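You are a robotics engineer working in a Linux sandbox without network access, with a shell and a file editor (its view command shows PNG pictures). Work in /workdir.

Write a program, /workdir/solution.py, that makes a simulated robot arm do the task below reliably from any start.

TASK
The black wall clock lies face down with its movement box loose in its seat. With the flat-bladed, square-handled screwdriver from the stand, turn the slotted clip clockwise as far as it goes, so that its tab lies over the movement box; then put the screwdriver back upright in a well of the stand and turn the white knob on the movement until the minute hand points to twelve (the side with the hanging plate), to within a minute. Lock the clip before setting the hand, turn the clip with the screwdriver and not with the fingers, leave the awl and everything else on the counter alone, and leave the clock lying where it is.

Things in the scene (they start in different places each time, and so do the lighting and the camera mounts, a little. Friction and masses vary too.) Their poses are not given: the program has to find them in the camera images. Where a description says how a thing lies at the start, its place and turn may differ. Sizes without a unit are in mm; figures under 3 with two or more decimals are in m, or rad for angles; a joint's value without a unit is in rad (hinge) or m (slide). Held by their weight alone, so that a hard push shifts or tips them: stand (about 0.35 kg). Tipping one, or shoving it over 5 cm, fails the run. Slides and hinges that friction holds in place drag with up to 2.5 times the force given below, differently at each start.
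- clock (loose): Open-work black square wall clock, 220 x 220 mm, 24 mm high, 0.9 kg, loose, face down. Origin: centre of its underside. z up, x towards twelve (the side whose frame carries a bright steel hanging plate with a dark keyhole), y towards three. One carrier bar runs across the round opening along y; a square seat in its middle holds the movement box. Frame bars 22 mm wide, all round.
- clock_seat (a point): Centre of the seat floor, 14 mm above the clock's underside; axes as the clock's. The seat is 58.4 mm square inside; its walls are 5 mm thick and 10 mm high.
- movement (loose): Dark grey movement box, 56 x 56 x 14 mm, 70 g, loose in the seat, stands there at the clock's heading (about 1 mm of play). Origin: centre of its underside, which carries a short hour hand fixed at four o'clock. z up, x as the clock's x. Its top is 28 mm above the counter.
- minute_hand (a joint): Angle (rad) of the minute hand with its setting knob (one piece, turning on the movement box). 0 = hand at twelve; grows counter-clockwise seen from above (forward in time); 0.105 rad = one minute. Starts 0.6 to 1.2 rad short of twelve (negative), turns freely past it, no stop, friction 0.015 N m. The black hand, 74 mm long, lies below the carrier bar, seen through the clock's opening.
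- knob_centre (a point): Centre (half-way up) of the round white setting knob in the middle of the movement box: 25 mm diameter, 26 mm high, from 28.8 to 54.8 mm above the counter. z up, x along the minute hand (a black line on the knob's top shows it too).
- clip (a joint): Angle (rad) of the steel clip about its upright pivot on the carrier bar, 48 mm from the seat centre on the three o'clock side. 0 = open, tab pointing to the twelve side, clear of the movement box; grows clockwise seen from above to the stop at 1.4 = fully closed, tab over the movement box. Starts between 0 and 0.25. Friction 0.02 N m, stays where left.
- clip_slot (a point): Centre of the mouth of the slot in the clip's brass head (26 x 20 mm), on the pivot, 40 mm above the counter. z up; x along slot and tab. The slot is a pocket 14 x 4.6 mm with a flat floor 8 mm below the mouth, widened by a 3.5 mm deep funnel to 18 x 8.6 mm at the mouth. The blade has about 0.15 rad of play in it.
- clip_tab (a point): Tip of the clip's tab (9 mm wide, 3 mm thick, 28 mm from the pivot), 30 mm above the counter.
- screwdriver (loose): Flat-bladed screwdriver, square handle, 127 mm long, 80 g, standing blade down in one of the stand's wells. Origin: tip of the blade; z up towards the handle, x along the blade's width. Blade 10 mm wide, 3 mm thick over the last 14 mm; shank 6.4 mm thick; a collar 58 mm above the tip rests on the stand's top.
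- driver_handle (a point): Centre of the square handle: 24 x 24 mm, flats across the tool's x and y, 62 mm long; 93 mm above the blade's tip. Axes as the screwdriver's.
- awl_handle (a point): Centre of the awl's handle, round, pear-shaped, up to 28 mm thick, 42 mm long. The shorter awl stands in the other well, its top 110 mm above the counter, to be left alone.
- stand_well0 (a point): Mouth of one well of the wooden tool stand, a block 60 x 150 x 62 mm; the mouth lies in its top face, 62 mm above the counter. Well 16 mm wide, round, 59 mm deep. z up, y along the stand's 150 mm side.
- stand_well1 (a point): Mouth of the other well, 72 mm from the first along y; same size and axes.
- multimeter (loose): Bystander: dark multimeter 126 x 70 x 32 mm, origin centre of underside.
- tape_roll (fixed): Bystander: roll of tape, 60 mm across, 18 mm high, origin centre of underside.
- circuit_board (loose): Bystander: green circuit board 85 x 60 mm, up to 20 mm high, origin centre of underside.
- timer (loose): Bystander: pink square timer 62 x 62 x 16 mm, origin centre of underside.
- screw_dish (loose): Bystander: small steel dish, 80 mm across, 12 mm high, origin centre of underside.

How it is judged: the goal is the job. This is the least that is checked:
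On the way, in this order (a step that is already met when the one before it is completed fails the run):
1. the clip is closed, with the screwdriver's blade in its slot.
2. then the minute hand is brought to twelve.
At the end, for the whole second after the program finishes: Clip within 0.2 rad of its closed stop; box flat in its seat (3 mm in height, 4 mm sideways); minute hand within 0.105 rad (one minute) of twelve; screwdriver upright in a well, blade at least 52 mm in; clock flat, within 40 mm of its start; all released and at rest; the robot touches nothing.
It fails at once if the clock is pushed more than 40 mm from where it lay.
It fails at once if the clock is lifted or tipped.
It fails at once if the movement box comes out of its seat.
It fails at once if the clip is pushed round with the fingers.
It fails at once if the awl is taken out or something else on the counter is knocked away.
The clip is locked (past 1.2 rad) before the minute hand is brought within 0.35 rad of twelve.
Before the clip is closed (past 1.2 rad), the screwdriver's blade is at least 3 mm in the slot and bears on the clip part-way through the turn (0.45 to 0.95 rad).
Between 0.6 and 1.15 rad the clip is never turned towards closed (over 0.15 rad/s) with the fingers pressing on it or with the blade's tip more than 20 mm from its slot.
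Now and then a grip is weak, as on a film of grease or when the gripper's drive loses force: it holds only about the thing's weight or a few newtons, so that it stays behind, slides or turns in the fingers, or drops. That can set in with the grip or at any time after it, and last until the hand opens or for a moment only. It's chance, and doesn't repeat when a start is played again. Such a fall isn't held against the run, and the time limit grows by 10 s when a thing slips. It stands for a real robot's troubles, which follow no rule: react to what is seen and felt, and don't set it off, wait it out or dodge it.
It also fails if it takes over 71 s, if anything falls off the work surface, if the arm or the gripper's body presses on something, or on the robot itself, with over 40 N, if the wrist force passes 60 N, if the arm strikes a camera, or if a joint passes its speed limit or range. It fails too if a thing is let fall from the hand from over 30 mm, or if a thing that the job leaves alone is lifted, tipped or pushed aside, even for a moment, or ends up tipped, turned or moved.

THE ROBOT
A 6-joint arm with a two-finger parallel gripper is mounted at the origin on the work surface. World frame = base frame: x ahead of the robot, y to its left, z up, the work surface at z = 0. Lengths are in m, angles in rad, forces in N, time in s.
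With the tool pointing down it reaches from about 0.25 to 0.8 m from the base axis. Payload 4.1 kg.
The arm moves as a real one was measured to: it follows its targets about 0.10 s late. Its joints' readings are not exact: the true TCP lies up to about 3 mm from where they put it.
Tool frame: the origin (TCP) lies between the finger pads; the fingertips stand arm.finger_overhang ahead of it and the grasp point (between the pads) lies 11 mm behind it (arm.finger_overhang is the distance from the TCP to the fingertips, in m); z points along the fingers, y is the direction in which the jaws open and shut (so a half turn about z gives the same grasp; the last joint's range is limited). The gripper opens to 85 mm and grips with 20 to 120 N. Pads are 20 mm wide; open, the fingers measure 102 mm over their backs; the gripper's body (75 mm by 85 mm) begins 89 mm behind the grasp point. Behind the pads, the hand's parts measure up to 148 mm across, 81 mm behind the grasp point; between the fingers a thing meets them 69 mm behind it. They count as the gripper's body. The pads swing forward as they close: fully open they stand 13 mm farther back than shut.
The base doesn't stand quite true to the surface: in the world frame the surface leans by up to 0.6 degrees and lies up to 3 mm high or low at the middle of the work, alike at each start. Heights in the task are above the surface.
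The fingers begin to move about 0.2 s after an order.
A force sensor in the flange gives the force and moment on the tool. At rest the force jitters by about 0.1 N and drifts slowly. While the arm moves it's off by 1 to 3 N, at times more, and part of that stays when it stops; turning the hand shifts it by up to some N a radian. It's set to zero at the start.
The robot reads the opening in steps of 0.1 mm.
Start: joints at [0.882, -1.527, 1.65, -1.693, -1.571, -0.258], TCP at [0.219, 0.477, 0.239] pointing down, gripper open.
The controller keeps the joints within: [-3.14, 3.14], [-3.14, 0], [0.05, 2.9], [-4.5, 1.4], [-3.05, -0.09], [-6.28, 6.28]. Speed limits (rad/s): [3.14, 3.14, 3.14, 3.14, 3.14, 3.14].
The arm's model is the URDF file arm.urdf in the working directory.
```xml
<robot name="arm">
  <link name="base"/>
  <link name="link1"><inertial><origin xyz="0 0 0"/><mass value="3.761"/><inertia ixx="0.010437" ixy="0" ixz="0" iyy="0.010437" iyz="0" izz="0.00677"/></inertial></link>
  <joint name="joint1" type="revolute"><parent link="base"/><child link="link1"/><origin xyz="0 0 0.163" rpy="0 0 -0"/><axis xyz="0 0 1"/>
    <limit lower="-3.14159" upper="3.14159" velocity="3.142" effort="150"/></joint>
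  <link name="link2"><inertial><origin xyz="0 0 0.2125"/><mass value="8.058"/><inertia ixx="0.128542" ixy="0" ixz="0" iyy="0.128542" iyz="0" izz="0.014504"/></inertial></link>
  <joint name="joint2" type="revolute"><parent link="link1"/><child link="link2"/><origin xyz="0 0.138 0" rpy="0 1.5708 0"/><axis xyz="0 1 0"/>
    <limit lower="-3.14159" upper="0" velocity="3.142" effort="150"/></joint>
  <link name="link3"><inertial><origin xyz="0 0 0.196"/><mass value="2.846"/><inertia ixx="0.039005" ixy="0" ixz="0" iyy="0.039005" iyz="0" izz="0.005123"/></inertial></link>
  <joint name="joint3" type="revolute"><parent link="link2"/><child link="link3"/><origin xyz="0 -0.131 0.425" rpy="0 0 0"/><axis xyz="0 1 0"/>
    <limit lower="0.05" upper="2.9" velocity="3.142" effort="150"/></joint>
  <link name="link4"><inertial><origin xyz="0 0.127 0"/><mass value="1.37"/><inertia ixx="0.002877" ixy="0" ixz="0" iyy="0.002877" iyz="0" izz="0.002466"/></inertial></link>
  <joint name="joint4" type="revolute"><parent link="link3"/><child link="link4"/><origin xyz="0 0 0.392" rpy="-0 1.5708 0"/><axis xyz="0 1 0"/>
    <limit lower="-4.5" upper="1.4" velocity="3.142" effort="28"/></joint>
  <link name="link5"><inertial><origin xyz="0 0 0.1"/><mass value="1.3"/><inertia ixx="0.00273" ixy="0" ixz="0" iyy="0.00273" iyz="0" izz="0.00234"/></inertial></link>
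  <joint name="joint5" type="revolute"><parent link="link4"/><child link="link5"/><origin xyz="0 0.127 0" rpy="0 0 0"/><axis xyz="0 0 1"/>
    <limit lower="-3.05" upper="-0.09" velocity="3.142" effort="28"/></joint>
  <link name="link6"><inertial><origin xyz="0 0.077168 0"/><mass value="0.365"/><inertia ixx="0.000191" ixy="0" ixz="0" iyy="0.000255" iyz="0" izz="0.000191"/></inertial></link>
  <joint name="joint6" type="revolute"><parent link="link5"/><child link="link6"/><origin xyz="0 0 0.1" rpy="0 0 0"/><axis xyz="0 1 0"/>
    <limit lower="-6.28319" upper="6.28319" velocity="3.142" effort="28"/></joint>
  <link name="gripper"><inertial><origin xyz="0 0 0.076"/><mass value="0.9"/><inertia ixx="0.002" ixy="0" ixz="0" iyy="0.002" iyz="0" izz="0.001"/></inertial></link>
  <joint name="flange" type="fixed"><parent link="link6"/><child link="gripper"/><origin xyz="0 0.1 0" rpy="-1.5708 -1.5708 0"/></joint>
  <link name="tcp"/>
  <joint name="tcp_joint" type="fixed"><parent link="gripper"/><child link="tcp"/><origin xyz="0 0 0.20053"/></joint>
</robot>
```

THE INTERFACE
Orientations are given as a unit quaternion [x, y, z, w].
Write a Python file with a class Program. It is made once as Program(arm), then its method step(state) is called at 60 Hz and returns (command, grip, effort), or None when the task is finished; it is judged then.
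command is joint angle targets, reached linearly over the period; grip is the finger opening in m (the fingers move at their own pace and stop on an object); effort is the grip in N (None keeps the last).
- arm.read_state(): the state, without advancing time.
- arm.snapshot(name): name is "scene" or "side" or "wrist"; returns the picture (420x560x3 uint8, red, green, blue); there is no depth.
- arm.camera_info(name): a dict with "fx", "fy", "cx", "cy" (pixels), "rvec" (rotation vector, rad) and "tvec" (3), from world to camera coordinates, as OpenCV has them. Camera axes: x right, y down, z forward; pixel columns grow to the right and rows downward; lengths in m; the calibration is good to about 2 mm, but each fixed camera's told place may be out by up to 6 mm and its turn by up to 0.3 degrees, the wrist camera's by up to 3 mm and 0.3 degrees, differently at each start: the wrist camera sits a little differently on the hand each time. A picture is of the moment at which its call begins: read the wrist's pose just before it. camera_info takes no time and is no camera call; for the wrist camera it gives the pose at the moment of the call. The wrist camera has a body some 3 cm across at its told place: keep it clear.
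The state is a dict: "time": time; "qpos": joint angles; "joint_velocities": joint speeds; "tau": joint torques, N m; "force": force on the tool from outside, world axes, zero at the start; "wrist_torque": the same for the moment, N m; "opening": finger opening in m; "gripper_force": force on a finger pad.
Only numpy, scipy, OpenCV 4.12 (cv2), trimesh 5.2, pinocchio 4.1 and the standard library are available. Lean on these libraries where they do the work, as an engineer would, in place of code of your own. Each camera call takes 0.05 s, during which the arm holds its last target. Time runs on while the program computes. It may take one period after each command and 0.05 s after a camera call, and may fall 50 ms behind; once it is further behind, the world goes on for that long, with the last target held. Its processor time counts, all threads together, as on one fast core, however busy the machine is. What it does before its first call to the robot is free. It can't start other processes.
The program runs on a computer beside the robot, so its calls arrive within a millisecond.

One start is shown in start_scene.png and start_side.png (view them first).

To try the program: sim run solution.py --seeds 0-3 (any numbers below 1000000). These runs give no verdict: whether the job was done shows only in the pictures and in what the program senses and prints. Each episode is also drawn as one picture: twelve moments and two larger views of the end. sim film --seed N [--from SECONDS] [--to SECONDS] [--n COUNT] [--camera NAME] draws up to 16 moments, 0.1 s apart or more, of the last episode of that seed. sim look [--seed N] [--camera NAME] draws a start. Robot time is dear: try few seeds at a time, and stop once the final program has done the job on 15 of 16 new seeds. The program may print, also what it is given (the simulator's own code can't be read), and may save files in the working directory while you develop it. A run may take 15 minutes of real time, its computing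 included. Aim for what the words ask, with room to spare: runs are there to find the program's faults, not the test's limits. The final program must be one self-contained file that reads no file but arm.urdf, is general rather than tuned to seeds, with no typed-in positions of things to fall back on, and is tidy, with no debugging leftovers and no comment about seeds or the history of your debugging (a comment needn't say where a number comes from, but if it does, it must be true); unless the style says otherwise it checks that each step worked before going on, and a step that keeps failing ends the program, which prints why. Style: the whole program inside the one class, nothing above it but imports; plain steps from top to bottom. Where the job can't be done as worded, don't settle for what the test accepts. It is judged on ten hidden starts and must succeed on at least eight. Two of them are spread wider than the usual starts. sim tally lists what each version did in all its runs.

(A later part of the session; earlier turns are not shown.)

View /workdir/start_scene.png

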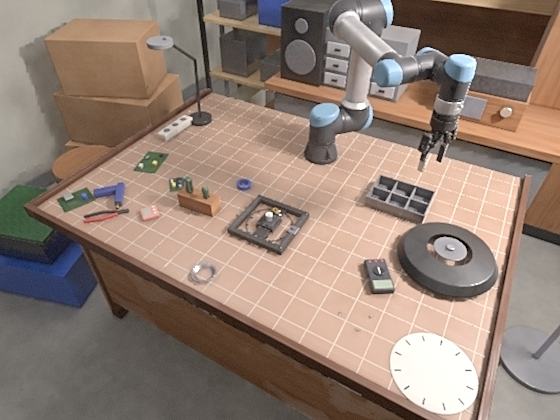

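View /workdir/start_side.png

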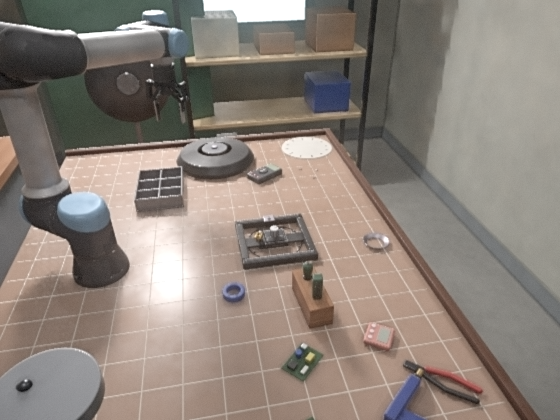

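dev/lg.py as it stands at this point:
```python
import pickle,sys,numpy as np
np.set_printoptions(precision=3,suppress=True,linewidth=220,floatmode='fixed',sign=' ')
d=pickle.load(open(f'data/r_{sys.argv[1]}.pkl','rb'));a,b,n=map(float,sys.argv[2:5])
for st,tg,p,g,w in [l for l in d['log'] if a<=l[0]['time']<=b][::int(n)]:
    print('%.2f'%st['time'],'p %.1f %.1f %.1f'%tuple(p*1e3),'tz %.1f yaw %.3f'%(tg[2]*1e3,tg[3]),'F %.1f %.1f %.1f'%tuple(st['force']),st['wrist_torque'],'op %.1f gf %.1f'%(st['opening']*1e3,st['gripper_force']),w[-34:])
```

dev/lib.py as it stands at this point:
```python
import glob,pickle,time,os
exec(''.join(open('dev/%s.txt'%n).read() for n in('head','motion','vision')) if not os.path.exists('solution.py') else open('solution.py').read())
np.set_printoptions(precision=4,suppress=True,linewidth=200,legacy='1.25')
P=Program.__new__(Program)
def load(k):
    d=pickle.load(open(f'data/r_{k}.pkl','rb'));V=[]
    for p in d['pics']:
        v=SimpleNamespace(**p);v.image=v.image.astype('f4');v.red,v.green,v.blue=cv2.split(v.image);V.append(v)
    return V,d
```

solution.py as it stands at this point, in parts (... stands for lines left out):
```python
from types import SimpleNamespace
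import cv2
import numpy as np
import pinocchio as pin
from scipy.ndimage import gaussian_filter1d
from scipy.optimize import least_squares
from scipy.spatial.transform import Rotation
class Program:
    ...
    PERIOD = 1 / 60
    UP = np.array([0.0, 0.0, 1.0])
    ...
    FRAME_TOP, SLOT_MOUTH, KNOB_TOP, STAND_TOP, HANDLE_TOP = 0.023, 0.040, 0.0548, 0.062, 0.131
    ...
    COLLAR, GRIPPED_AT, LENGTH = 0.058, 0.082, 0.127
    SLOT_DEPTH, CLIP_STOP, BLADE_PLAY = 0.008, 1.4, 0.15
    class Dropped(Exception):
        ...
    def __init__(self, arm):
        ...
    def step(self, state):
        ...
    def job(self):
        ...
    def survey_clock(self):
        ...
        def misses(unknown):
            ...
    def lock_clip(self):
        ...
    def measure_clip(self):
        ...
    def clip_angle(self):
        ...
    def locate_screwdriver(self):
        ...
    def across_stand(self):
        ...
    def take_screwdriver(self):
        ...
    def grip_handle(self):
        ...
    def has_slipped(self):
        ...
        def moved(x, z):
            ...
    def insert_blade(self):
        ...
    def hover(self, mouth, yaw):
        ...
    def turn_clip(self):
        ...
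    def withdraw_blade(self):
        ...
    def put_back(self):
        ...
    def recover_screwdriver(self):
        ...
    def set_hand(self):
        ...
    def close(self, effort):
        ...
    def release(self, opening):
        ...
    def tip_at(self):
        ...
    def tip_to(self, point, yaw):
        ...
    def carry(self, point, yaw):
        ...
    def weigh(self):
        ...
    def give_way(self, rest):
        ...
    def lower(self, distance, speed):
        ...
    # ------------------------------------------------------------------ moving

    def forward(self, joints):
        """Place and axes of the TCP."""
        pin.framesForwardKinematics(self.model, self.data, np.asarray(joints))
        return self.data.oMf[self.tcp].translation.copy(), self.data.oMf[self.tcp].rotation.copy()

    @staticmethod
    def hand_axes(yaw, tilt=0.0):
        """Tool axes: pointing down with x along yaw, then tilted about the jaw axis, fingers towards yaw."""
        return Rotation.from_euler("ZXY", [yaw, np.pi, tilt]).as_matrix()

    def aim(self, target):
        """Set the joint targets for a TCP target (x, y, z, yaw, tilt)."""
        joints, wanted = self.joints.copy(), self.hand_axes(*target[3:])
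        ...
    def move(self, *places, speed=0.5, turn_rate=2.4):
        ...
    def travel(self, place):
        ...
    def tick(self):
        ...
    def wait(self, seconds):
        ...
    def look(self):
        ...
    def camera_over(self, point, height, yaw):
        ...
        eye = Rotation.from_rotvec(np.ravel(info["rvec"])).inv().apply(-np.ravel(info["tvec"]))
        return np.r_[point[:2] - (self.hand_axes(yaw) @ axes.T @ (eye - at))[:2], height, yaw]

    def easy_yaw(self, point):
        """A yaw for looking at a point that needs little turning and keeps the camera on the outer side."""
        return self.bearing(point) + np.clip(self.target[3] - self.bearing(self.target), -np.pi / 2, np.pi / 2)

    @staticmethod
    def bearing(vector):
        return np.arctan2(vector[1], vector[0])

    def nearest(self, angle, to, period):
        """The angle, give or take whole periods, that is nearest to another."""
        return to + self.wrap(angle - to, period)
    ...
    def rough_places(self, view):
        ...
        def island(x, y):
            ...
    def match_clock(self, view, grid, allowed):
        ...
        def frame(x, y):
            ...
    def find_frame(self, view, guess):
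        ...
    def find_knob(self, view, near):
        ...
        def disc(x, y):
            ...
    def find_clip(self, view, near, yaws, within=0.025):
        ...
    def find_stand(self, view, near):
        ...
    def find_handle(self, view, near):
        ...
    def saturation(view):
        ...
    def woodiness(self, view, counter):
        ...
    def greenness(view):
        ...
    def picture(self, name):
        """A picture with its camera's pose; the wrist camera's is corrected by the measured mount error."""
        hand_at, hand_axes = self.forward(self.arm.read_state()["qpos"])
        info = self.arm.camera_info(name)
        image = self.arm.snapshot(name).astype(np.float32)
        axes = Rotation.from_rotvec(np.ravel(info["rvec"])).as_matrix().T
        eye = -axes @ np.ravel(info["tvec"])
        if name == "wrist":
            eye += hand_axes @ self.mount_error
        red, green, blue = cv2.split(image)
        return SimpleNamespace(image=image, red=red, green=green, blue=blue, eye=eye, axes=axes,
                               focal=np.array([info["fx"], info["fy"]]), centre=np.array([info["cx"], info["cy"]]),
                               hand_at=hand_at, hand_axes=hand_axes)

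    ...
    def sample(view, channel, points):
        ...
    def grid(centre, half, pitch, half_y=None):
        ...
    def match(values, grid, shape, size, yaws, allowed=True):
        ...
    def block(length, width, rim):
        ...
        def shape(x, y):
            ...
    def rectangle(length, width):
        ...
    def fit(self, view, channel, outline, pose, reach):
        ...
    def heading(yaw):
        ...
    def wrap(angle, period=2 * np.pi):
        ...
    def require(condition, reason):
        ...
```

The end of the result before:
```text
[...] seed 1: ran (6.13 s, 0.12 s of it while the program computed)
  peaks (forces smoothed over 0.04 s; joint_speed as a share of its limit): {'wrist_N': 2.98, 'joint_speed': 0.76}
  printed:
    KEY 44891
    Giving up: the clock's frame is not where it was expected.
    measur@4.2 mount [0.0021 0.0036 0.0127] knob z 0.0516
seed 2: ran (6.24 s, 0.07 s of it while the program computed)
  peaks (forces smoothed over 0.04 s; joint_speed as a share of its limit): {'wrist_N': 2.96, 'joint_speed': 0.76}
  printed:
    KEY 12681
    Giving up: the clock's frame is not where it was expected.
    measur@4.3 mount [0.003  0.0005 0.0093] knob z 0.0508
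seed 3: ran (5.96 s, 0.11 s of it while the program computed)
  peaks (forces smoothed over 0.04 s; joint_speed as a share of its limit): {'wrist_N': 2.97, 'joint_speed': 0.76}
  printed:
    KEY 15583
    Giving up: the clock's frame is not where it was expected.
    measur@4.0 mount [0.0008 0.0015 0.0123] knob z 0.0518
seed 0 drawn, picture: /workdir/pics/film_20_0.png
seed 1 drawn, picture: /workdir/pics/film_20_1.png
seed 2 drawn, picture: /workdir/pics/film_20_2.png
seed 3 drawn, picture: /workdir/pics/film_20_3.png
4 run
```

```bash
cd /workdir; python3 - <<'E'
s=open('solution.py').read()
s=s.replace("""            eye += hand_axes @ self.mount_error
""","""            eye += hand_axes[:, :2] @ self.mount_error[:2]
            axes = Rotation.from_rotvec(self.mount_error[2] * hand_axes[:, 2]).as_matrix() @ axes
""")
s=s.replace('''    @staticmethod
    def saturation(view):''','''    def handle_profile(self, view):
        """Edges and greenness down the gap between the fingers, against the slope of the line of sight
        in the tool frame; also the camera's place in that frame."""
        eye = (view.eye - view.hand_at) @ view.hand_axes
        slopes = np.arange(0.15, 0.9, 0.001)
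        depth = np.minimum(eye[0] / slopes, 0.25)[:, None]
        strip = np.broadcast_arrays(eye[0] - slopes[:, None] * depth, np.linspace(-0.004, 0.004, 17), eye[2] + depth)
        strip = view.hand_at + np.stack(strip, axis=-1) @ view.hand_axes.T
        colour = np.log(self.sample(view, view.image, strip).mean(axis=1) + 20)
        edges = np.linalg.norm(gaussian_filter1d(colour, 2, axis=0, order=1), axis=1)
        green = self.sample(view, self.greenness(view), strip).mean(axis=1)
        return eye, slopes, gaussian_filter1d(np.minimum(edges, 0.08), 3), green

    @staticmethod
    def saturation(view):''')
open('solution.py','w').write(s)
E
cat > dev/go.sh <<'E'
cd /workdir; cat solution.py dev/rec.txt $2 > dev/run.py; sim run dev/run.py --seeds $1 | grep -v "drawn,\|printed:" | sed 's/peaks.*limit): //' | cut -c1-260
E
sh dev/go.sh 0-3
```

```text
seed 0: ran (35.51 s, 0.28 s of it while the program computed)
  {'wrist_N': 5.76, 'joint_speed': 0.78}
    KEY 22517
     dbg depth 9.5 L 82.4 gave [-0. -0.] clip 0.26 clock [ 0.4659  0.079   0.0194 -2.6153]
     dbg release depth 58.2 [0. 0.]
    The clip stands at 1.41 rad.
    The minute hand stands at -0.819 rad.
    The minute hand stands at 0.003 rad.
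     dbg clock [ 0.4659  0.0791  0.0194 -2.6173]
    measur@4.1 take_s@4.7 insert@9.5 turn_c@14.4 withdr@18.9 put_ba@19.4 measur@26.8 mount [0.0026 0.001  0.014 ] knob z 0.0512
seed 1: ran (35.83 s, 0.27 s of it while the program computed)
  {'wrist_N': 5.41, 'joint_speed': 0.76}
    KEY 44891
     dbg depth 10.0 L 83.6 gave [ 0. -0.] clip 0.38 clock [ 0.6492  0.2542  0.0198 -3.471 ]
     dbg release depth 59.5 [-0.  0.]
    The clip stands at 1.47 rad.
    The minute hand stands at -0.796 rad.
    The minute hand stands at -0.020 rad.
     dbg clock [ 0.6488  0.254   0.0198 -3.474 ]
    measur@4.1 take_s@4.7 insert@9.8 turn_c@15.1 withdr@19.4 put_ba@19.9 measur@27.8 mount [0.0021 0.0036 0.0129] knob z 0.0516
seed 2: ran (34.69 s, 0.28 s of it while the program computed)
  {'wrist_N': 5.14, 'joint_speed': 0.77}
    KEY 12681
     dbg depth 9.9 L 83.8 gave [ 0. -0.] clip 0.32 clock [ 0.6292  0.0934  0.0192 -3.7011]
     dbg release depth 59.7 [ 0. -0.]
    The clip stands at 1.47 rad.
    The minute hand stands at -0.687 rad.
    The minute hand stands at 0.018 rad.
     dbg clock [ 0.6293  0.0931  0.0192 -3.704 ]
    measur@4.3 take_s@4.9 insert@9.7 turn_c@14.7 withdr@19.1 put_ba@19.6 measur@27.0 mount [0.003  0.0005 0.0092] knob z 0.051
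seed 3: ran (37.91 s, 0.28 s of it while the program computed)
  {'wrist_N': 5.35, 'joint_speed': 0.76}
    KEY 15583
     dbg depth 11.0 L 84.2 gave [-0.  0.] clip 0.34 clock [ 0.4884  0.207   0.0201 -1.1542]
     dbg release depth 60.1 [-0.  0.]
    The clip stands at 1.44 rad.
    The minute hand stands at -0.784 rad.
    The minute hand stands at -0.024 rad.
     dbg clock [ 0.4886  0.2058  0.0201 -1.1619]
    measur@4.0 take_s@4.6 insert@10.0 turn_c@15.9 withdr@20.3 put_ba@20.8 measur@29.2 mount [0.0007 0.0015 0.0122] knob z 0.0519
4 run
```

```bash
cd /workdir; python3 dev/lg.py 22517 12.4 19.4 8;python3 dev/lg.py 15583 15 20.4 10; cat > dev/sheet.py <<'E'
import pickle,cv2,numpy as np,sys
o=[]
for a in sys.argv[1:]:
    k,idx=a.split(':');P=pickle.load(open(f'data/r_{k}.pkl','rb'))['pics']
    for i in (eval('list(%s)'%idx) if 'r' in idx else map(int,idx.split(','))):
        im=P[i]['image'][...,::-1].copy();cv2.putText(im,'%s #%d %.1f'%(k,i,P[i]['t']),(5,20),0,.6,(0,255,255),2);o.append(im)
while len(o)%3:o.append(o[0]*0)
cv2.imwrite('m.png',np.vstack([np.hstack(o[i:i+3]) for i in range(0,len(o),3)]))
E
python3 dev/sheet.py 22517:4,10,11,12,-3,-1 15583:6,10,12
```

View /workdir/m.png

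```text
12.41 p 488.5 37.9 127.6 tz 124.1 yaw 0.270 F 3.3 -2.5 -1.2 [-0.116 -0.141 -0.029] op 22.6 gf 60.0 _clip/insert_blade/hover/move/tick
12.54 p 488.4 37.9 124.1 tz 123.8 yaw 0.270 F 4.3 -2.7 -1.0 [-0.093 -0.159 -0.040] op 22.6 gf 60.0 insert_blade/lower/weigh/wait/tick
12.68 p 488.5 37.9 123.8 tz 123.8 yaw 0.270 F 4.3 -2.7 -0.8 [-0.104 -0.147 -0.041] op 22.6 gf 60.0 clip/insert_blade/lower/weigh/tick
12.81 p 488.5 37.9 123.7 tz 122.6 yaw 0.270 F 4.6 -2.1 -0.4 [-0.090 -0.149 -0.048] op 22.6 gf 60.0 lock_clip/insert_blade/lower/tick
12.94 p 488.5 37.9 122.1 tz 120.6 yaw 0.270 F 4.1 -3.1 -0.6 [-0.110 -0.136 -0.038] op 22.6 gf 60.0 lock_clip/insert_blade/lower/tick
13.07 p 488.5 37.9 120.2 tz 118.6 yaw 0.270 F 4.5 -2.8 -0.8 [-0.106 -0.154 -0.041] op 22.6 gf 60.0 lock_clip/insert_blade/lower/tick
13.21 p 488.5 37.9 118.1 tz 116.6 yaw 0.270 F 4.1 -3.0 -0.5 [-0.109 -0.142 -0.042] op 22.6 gf 60.0 lock_clip/insert_blade/lower/tick
13.34 p 488.5 37.9 116.1 tz 114.8 yaw 0.270 F 3.4 -2.9 -0.5 [-0.110 -0.120 -0.037] op 22.6 gf 60.0 insert_blade/lower/weigh/wait/tick
13.47 p 488.4 37.9 114.9 tz 114.8 yaw 0.270 F 3.1 -2.8 -0.8 [-0.097 -0.122 -0.025] op 22.6 gf 60.0 clip/insert_blade/lower/weigh/tick
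13.61 p 488.5 37.9 114.8 tz 114.4 yaw 0.270 F 3.4 -2.4 -0.4 [-0.100 -0.107 -0.027] op 22.6 gf 60.0 lock_clip/insert_blade/lower/tick
13.74 p 488.5 37.9 114.1 tz 113.2 yaw 0.270 F 3.8 -2.8 -0.6 [-0.098 -0.128 -0.030] op 22.6 gf 60.0 lock_clip/insert_blade/lower/tick
13.88 p 488.5 37.9 112.9 tz 112.0 yaw 0.270 F 3.5 -2.4 -0.4 [-0.087 -0.123 -0.032] op 22.6 gf 60.0 lock_clip/insert_blade/lower/tick
14.01 p 488.5 37.9 111.7 tz 110.8 yaw 0.270 F 3.4 -2.4 -0.4 [-0.095 -0.135 -0.029] op 22.6 gf 60.0 lock_clip/insert_blade/lower/tick
14.14 p 488.5 37.9 110.5 tz 109.6 yaw 0.270 F 3.8 -2.4 -1.0 [-0.091 -0.127 -0.032] op 22.6 gf 60.0 lock_clip/insert_blade/lower/tick
14.28 p 488.5 37.9 109.4 tz 109.4 yaw 0.270 F 3.1 -2.4 4.9 [ 0.035  0.097 -0.031] op 22.6 gf 60.7 t_blade/has_slipped/look/wait/tick
14.41 p 488.6 37.9 109.5 tz 109.4 yaw 0.270 F 2.8 -2.5 2.5 [-0.029  0.135 -0.037] op 22.6 gf 60.5 t_blade/has_slipped/look/wait/tick
14.59 p 488.6 37.9 109.5 tz 109.6 yaw 0.270 F 3.3 -2.5 1.5 [-0.063  0.046 -0.033] op 22.6 gf 60.3 lock_clip/turn_clip/move/tick
14.72 p 488.5 37.9 109.8 tz 110.3 yaw 0.270 F 3.6 -2.9 -0.8 [-0.108 -0.126 -0.037] op 22.6 gf 60.0 lock_clip/turn_clip/move/tick
14.86 p 488.5 37.9 110.3 tz 110.4 yaw 0.270 F 3.7 -2.9 -0.8 [-0.098 -0.135 -0.035] op 22.6 gf 60.0 ock_clip/turn_clip/weigh/wait/tick
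14.99 p 488.5 37.9 110.3 tz 110.4 yaw 0.270 F 4.2 -2.8 -0.8 [-0.105 -0.130 -0.042] op 22.6 gf 60.0 lock_clip/turn_clip/weigh/tick
15.12 p 488.5 37.9 110.3 tz 110.4 yaw 0.247 F 3.5 -2.7 -0.7 [-0.108 -0.120 -0.035] op 22.6 gf 60.0 lock_clip/turn_clip/tick
15.26 p 488.5 37.9 110.3 tz 110.4 yaw 0.154 F 3.8 -3.2 -1.0 [-0.123 -0.139 -0.037] op 22.6 gf 60.0 lock_clip/turn_clip/tick
15.39 p 488.5 37.8 110.3 tz 110.4 yaw 0.034 F 4.4 -4.5 -0.8 [-0.334 -0.162 -0.046] op 22.6 gf 60.0 lock_clip/turn_clip/tick
15.53 p 488.5 37.6 110.3 tz 110.4 yaw -0.086 F 4.3 -5.2 -1.3 [-0.418 -0.170 -0.026] op 22.6 gf 59.9 lock_clip/turn_clip/tick
15.66 p 488.5 37.6 110.3 tz 110.4 yaw -0.206 F 5.6 -5.1 -1.5 [-0.181 -0.148 -0.015] op 22.6 gf 60.0 lock_clip/turn_clip/tick
15.79 p 488.5 37.6 110.3 tz 110.4 yaw -0.326 F 5.1 -5.0 -1.1 [-0.136 -0.136 -0.007] op 22.6 gf 60.0 lock_clip/turn_clip/tick
15.93 p 488.5 37.6 110.3 tz 110.4 yaw -0.446 F 5.0 -5.4 -1.6 [-0.113 -0.139 -0.018] op 22.6 gf 60.0 lock_clip/turn_clip/tick
16.06 p 488.5 37.6 110.3 tz 110.4 yaw -0.566 F 5.1 -6.9 -0.8 [-0.108 -0.153 -0.025] op 22.6 gf 60.0 lock_clip/turn_clip/tick
16.19 p 488.5 37.6 110.3 tz 110.4 yaw -0.686 F 5.2 -7.5 -1.1 [-0.121 -0.183 -0.043] op 22.6 gf 60.0 lock_clip/turn_clip/tick
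16.32 p 488.5 37.6 110.3 tz 110.4 yaw -0.803 F 4.0 -8.0 -0.6 [-0.113 -0.203 -0.034] op 22.6 gf 60.0 lock_clip/turn_clip/tick
16.46 p 488.5 37.6 110.3 tz 110.4 yaw -0.879 F 4.2 -8.8 -0.6 [-0.123 -0.249 -0.043] op 22.6 gf 60.0 lock_clip/turn_clip/tick
16.59 p 488.6 37.6 110.3 tz 110.4 yaw -0.924 F 3.5 -8.8 -1.2 [-0.121 -0.216 -0.042] op 22.6 gf 60.0 lock_clip/turn_clip/tick
16.73 p 488.6 37.6 110.3 tz 110.4 yaw -0.949 F 3.5 -8.4 -1.3 [-0.128 -0.198 -0.038] op 22.6 gf 59.9 lock_clip/turn_clip/tick
16.86 p 488.6 37.6 110.3 tz 110.4 yaw -0.969 F 3.7 -9.1 -0.9 [-0.123 -0.207 -0.047] op 22.6 gf 59.9 lock_clip/turn_clip/tick
16.99 p 488.6 37.6 110.3 tz 110.4 yaw -0.989 F 3.6 -9.7 -0.8 [-0.155 -0.215 -0.044] op 22.6 gf 59.9 lock_clip/turn_clip/tick
17.12 p 488.6 37.6 110.3 tz 110.4 yaw -1.009 F 3.4 -9.3 -0.3 [-0.135 -0.207 -0.054] op 22.6 gf 59.9 lock_clip/turn_clip/tick
17.26 p 488.6 37.6 110.3 tz 110.4 yaw -1.029 F 3.3 -9.4 -0.9 [-0.146 -0.205 -0.059] op 22.6 gf 59.9 lock_clip/turn_clip/tick
17.39 p 488.6 37.6 110.3 tz 110.4 yaw -1.049 F 3.6 -10.0 -0.9 [-0.148 -0.207 -0.058] op 22.6 gf 60.0 lock_clip/turn_clip/tick
17.52 p 488.6 37.6 110.3 tz 110.4 yaw -1.069 F 2.7 -9.7 -1.4 [-0.162 -0.193 -0.061] op 22.6 gf 59.9 lock_clip/turn_clip/tick
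17.66 p 488.6 37.6 110.3 tz 110.4 yaw -1.089 F 2.4 -9.6 -1.5 [-0.164 -0.178 -0.050] op 22.6 gf 60.0 lock_clip/turn_clip/tick
17.79 p 488.6 37.6 110.3 tz 110.4 yaw -1.109 F 2.6 -9.4 -1.1 [-0.135 -0.190 -0.053] op 22.6 gf 60.0 lock_clip/turn_clip/tick
17.93 p 488.6 37.6 110.3 tz 110.4 yaw -1.129 F 2.9 -9.3 -1.0 [-0.127 -0.212 -0.043] op 22.6 gf 60.0 lock_clip/turn_clip/tick
18.06 p 488.6 37.6 110.3 tz 110.4 yaw -1.149 F 3.1 -9.7 -0.9 [-0.138 -0.227 -0.052] op 22.6 gf 60.0 lock_clip/turn_clip/tick
18.19 p 488.6 37.6 110.3 tz 110.4 yaw -1.169 F 2.4 -10.1 -1.0 [-0.154 -0.192 -0.060] op 22.6 gf 59.9 lock_clip/turn_clip/tick
18.32 p 488.6 37.6 110.3 tz 110.4 yaw -1.189 F 2.8 -10.4 -0.8 [-0.167 -0.195 -0.056] op 22.6 gf 59.9 lock_clip/turn_clip/tick
18.46 p 488.6 37.6 110.3 tz 110.4 yaw -1.209 F 2.5 -10.3 -0.7 [-0.160 -0.212 -0.061] op 22.6 gf 59.9 lock_clip/turn_clip/tick
18.59 p 488.6 37.6 110.3 tz 110.4 yaw -1.224 F 2.3 -10.0 -0.4 [-0.152 -0.200 -0.053] op 22.6 gf 59.9 lock_clip/turn_clip/move/tick
18.73 p 488.6 37.6 110.3 tz 110.4 yaw -1.162 F 2.0 -9.8 -1.1 [-0.151 -0.181 -0.072] op 22.6 gf 59.9 lock_clip/turn_clip/move/tick
18.86 p 488.6 37.6 110.3 tz 110.4 yaw -1.078 F 3.1 -9.4 -0.8 [-0.192 -0.225 -0.089] op 22.6 gf 60.0 lock_clip/turn_clip/move/tick
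18.99 p 488.6 37.6 110.3 tz 110.6 yaw -1.074 F 3.1 -10.2 -1.2 [-0.212 -0.210 -0.103] op 22.6 gf 60.0 lock_clip/withdraw_blade/move/tick
19.12 p 488.6 37.6 110.9 tz 112.6 yaw -1.074 F 3.3 -10.2 -1.1 [-0.244 -0.244 -0.096] op 22.6 gf 60.0 lock_clip/withdraw_blade/move/tick
19.26 p 488.6 37.5 112.8 tz 113.4 yaw -1.074 F 2.7 -9.7 -1.1 [-0.303 -0.154 -0.094] op 22.6 gf 60.0 w_blade/has_slipped/look/wait/tick
19.39 p 488.6 37.5 113.3 tz 113.4 yaw -1.074 F 2.8 -9.7 -1.2 [-0.318 -0.144 -0.101] op 22.6 gf 60.0 w_blade/has_slipped/look/wait/tick
15.01 p 531.5 226.0 117.0 tz 116.3 yaw 1.648 F -1.2 -0.3 -1.3 [-0.007  0.022  0.010] op 22.6 gf 60.2 lock_clip/insert_blade/lower/tick
15.18 p 531.5 226.0 115.7 tz 114.8 yaw 1.648 F -0.6 -0.1 -0.9 [-0.015  0.001  0.004] op 22.6 gf 60.2 lock_clip/insert_blade/lower/tick
15.34 p 531.4 226.0 114.1 tz 113.3 yaw 1.648 F -0.6 0.0 -0.6 [-0.011  0.003  0.001] op 22.6 gf 60.2 lock_clip/insert_blade/lower/tick
15.51 p 531.5 226.0 112.7 tz 111.8 yaw 1.648 F -0.2 -0.1 -1.3 [-0.010  0.005 -0.003] op 22.6 gf 60.2 lock_clip/insert_blade/lower/tick
15.68 p 531.5 226.0 111.2 tz 110.3 yaw 1.648 F -0.1 0.2 -0.9 [-0.005 -0.005 -0.003] op 22.6 gf 60.2 lock_clip/insert_blade/lower/tick
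15.84 p 531.4 226.0 110.2 tz 110.3 yaw 1.648 F 0.0 -0.1 -0.5 [-0.007  0.024  0.005] op 22.6 gf 60.2 t_blade/has_slipped/look/wait/tick
16.06 p 531.4 226.0 110.3 tz 110.8 yaw 1.648 F -0.1 -0.3 -0.9 [-0.013 -0.002 -0.006] op 22.6 gf 60.2 lock_clip/turn_clip/move/tick
16.23 p 531.5 226.0 111.0 tz 111.3 yaw 1.648 F -0.3 -0.1 -0.8 [-0.014  0.005  0.000] op 22.6 gf 60.2 ock_clip/turn_clip/weigh/wait/tick
16.39 p 531.5 226.0 111.2 tz 111.3 yaw 1.648 F -0.4 -0.2 -0.7 [-0.012  0.006  0.000] op 22.6 gf 60.2 lock_clip/turn_clip/weigh/tick
16.56 p 531.5 226.0 111.2 tz 111.3 yaw 1.617 F -0.6 -0.1 -1.1 [-0.011 -0.003  0.012] op 22.6 gf 60.2 lock_clip/turn_clip/tick
16.73 p 531.5 226.0 111.2 tz 111.3 yaw 1.487 F -0.4 -0.5 -0.9 [-0.013  0.002  0.009] op 22.6 gf 60.2 lock_clip/turn_clip/tick
16.89 p 531.5 226.0 111.2 tz 111.3 yaw 1.337 F -0.5 0.5 -1.6 [-0.036 -0.176  0.016] op 22.6 gf 60.1 lock_clip/turn_clip/tick
17.06 p 531.5 226.0 111.2 tz 111.3 yaw 1.187 F 0.1 0.3 -0.5 [-0.002 -0.011  0.031] op 22.6 gf 60.2 lock_clip/turn_clip/tick
17.23 p 531.6 226.0 111.2 tz 111.3 yaw 1.037 F 0.7 -0.3 -1.1 [ 0.004 -0.066  0.033] op 22.6 gf 60.1 lock_clip/turn_clip/tick
17.39 p 531.6 226.0 111.2 tz 111.3 yaw 0.887 F 0.1 -0.4 -1.2 [-0.003 -0.100  0.037] op 22.6 gf 60.1 lock_clip/turn_clip/tick
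17.56 p 531.6 226.0 111.2 tz 111.3 yaw 0.737 F 0.1 -0.4 -0.9 [-0.007 -0.118  0.037] op 22.6 gf 60.1 lock_clip/turn_clip/tick
17.73 p 531.6 226.0 111.2 tz 111.3 yaw 0.610 F 1.4 -0.7 -0.6 [-0.019 -0.107  0.039] op 22.6 gf 60.1 lock_clip/turn_clip/tick
17.89 p 531.7 226.0 111.2 tz 111.3 yaw 0.544 F 0.4 -0.7 -1.0 [-0.027 -0.106  0.028] op 22.6 gf 60.1 lock_clip/turn_clip/tick
18.06 p 531.7 226.0 111.2 tz 111.3 yaw 0.511 F 0.2 -1.2 -1.4 [-0.040 -0.089  0.030] op 22.6 gf 60.1 lock_clip/turn_clip/tick
18.23 p 531.7 226.0 111.2 tz 111.3 yaw 0.486 F 1.2 -1.3 -0.5 [-0.037 -0.101  0.023] op 22.6 gf 60.1 lock_clip/turn_clip/tick
18.39 p 531.7 226.0 111.2 tz 111.3 yaw 0.461 F 0.8 -1.6 -0.8 [-0.035 -0.089  0.029] op 22.6 gf 60.1 lock_clip/turn_clip/tick
18.56 p 531.7 226.0 111.2 tz 111.3 yaw 0.436 F 0.8 -1.0 -1.3 [-0.043 -0.086  0.022] op 22.6 gf 60.1 lock_clip/turn_clip/tick
18.73 p 531.7 226.0 111.2 tz 111.3 yaw 0.411 F 0.8 -0.6 -1.3 [-0.038 -0.080  0.024] op 22.6 gf 60.1 lock_clip/turn_clip/tick
18.89 p 531.7 226.0 111.2 tz 111.3 yaw 0.386 F 0.7 -0.9 -1.0 [-0.047 -0.094  0.020] op 22.6 gf 60.1 lock_clip/turn_clip/tick
19.06 p 531.7 225.9 111.2 tz 111.3 yaw 0.361 F 0.7 -1.4 -0.9 [-0.055 -0.081  0.028] op 22.6 gf 60.1 lock_clip/turn_clip/tick
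19.23 p 531.7 226.0 111.2 tz 111.3 yaw 0.336 F -0.0 -1.5 -1.1 [-0.055 -0.077  0.026] op 22.6 gf 60.1 lock_clip/turn_clip/tick
19.39 p 531.7 225.9 111.2 tz 111.3 yaw 0.311 F 0.5 -1.6 -0.9 [-0.063 -0.078  0.022] op 22.6 gf 60.1 lock_clip/turn_clip/tick
19.56 p 531.8 225.9 111.2 tz 111.3 yaw 0.286 F 0.8 -1.2 -1.0 [-0.047 -0.082  0.018] op 22.6 gf 60.1 lock_clip/turn_clip/tick
19.73 p 531.8 225.9 111.2 tz 111.3 yaw 0.261 F 0.7 -1.0 -0.7 [-0.052 -0.088  0.032] op 22.6 gf 60.1 lock_clip/turn_clip/tick
19.89 p 531.8 225.9 111.2 tz 111.3 yaw 0.236 F 1.0 -1.2 -0.7 [-0.040 -0.093  0.023] op 22.6 gf 60.1 lock_clip/turn_clip/tick
20.06 p 531.8 225.9 111.2 tz 111.3 yaw 0.298 F 0.3 -0.5 -0.9 [-0.050 -0.080  0.018] op 22.6 gf 60.1 lock_clip/turn_clip/move/tick
20.23 p 531.8 225.9 111.2 tz 111.3 yaw 0.385 F 0.2 -0.9 -1.2 [-0.140 -0.108  0.001] op 22.6 gf 60.2 lock_clip/turn_clip/move/tick
20.39 p 531.7 225.9 111.3 tz 112.3 yaw 0.386 F -0.0 -1.4 -1.6 [-0.120 -0.062 -0.005] op 22.6 gf 60.2 lock_clip/withdraw_blade/move/tick
```

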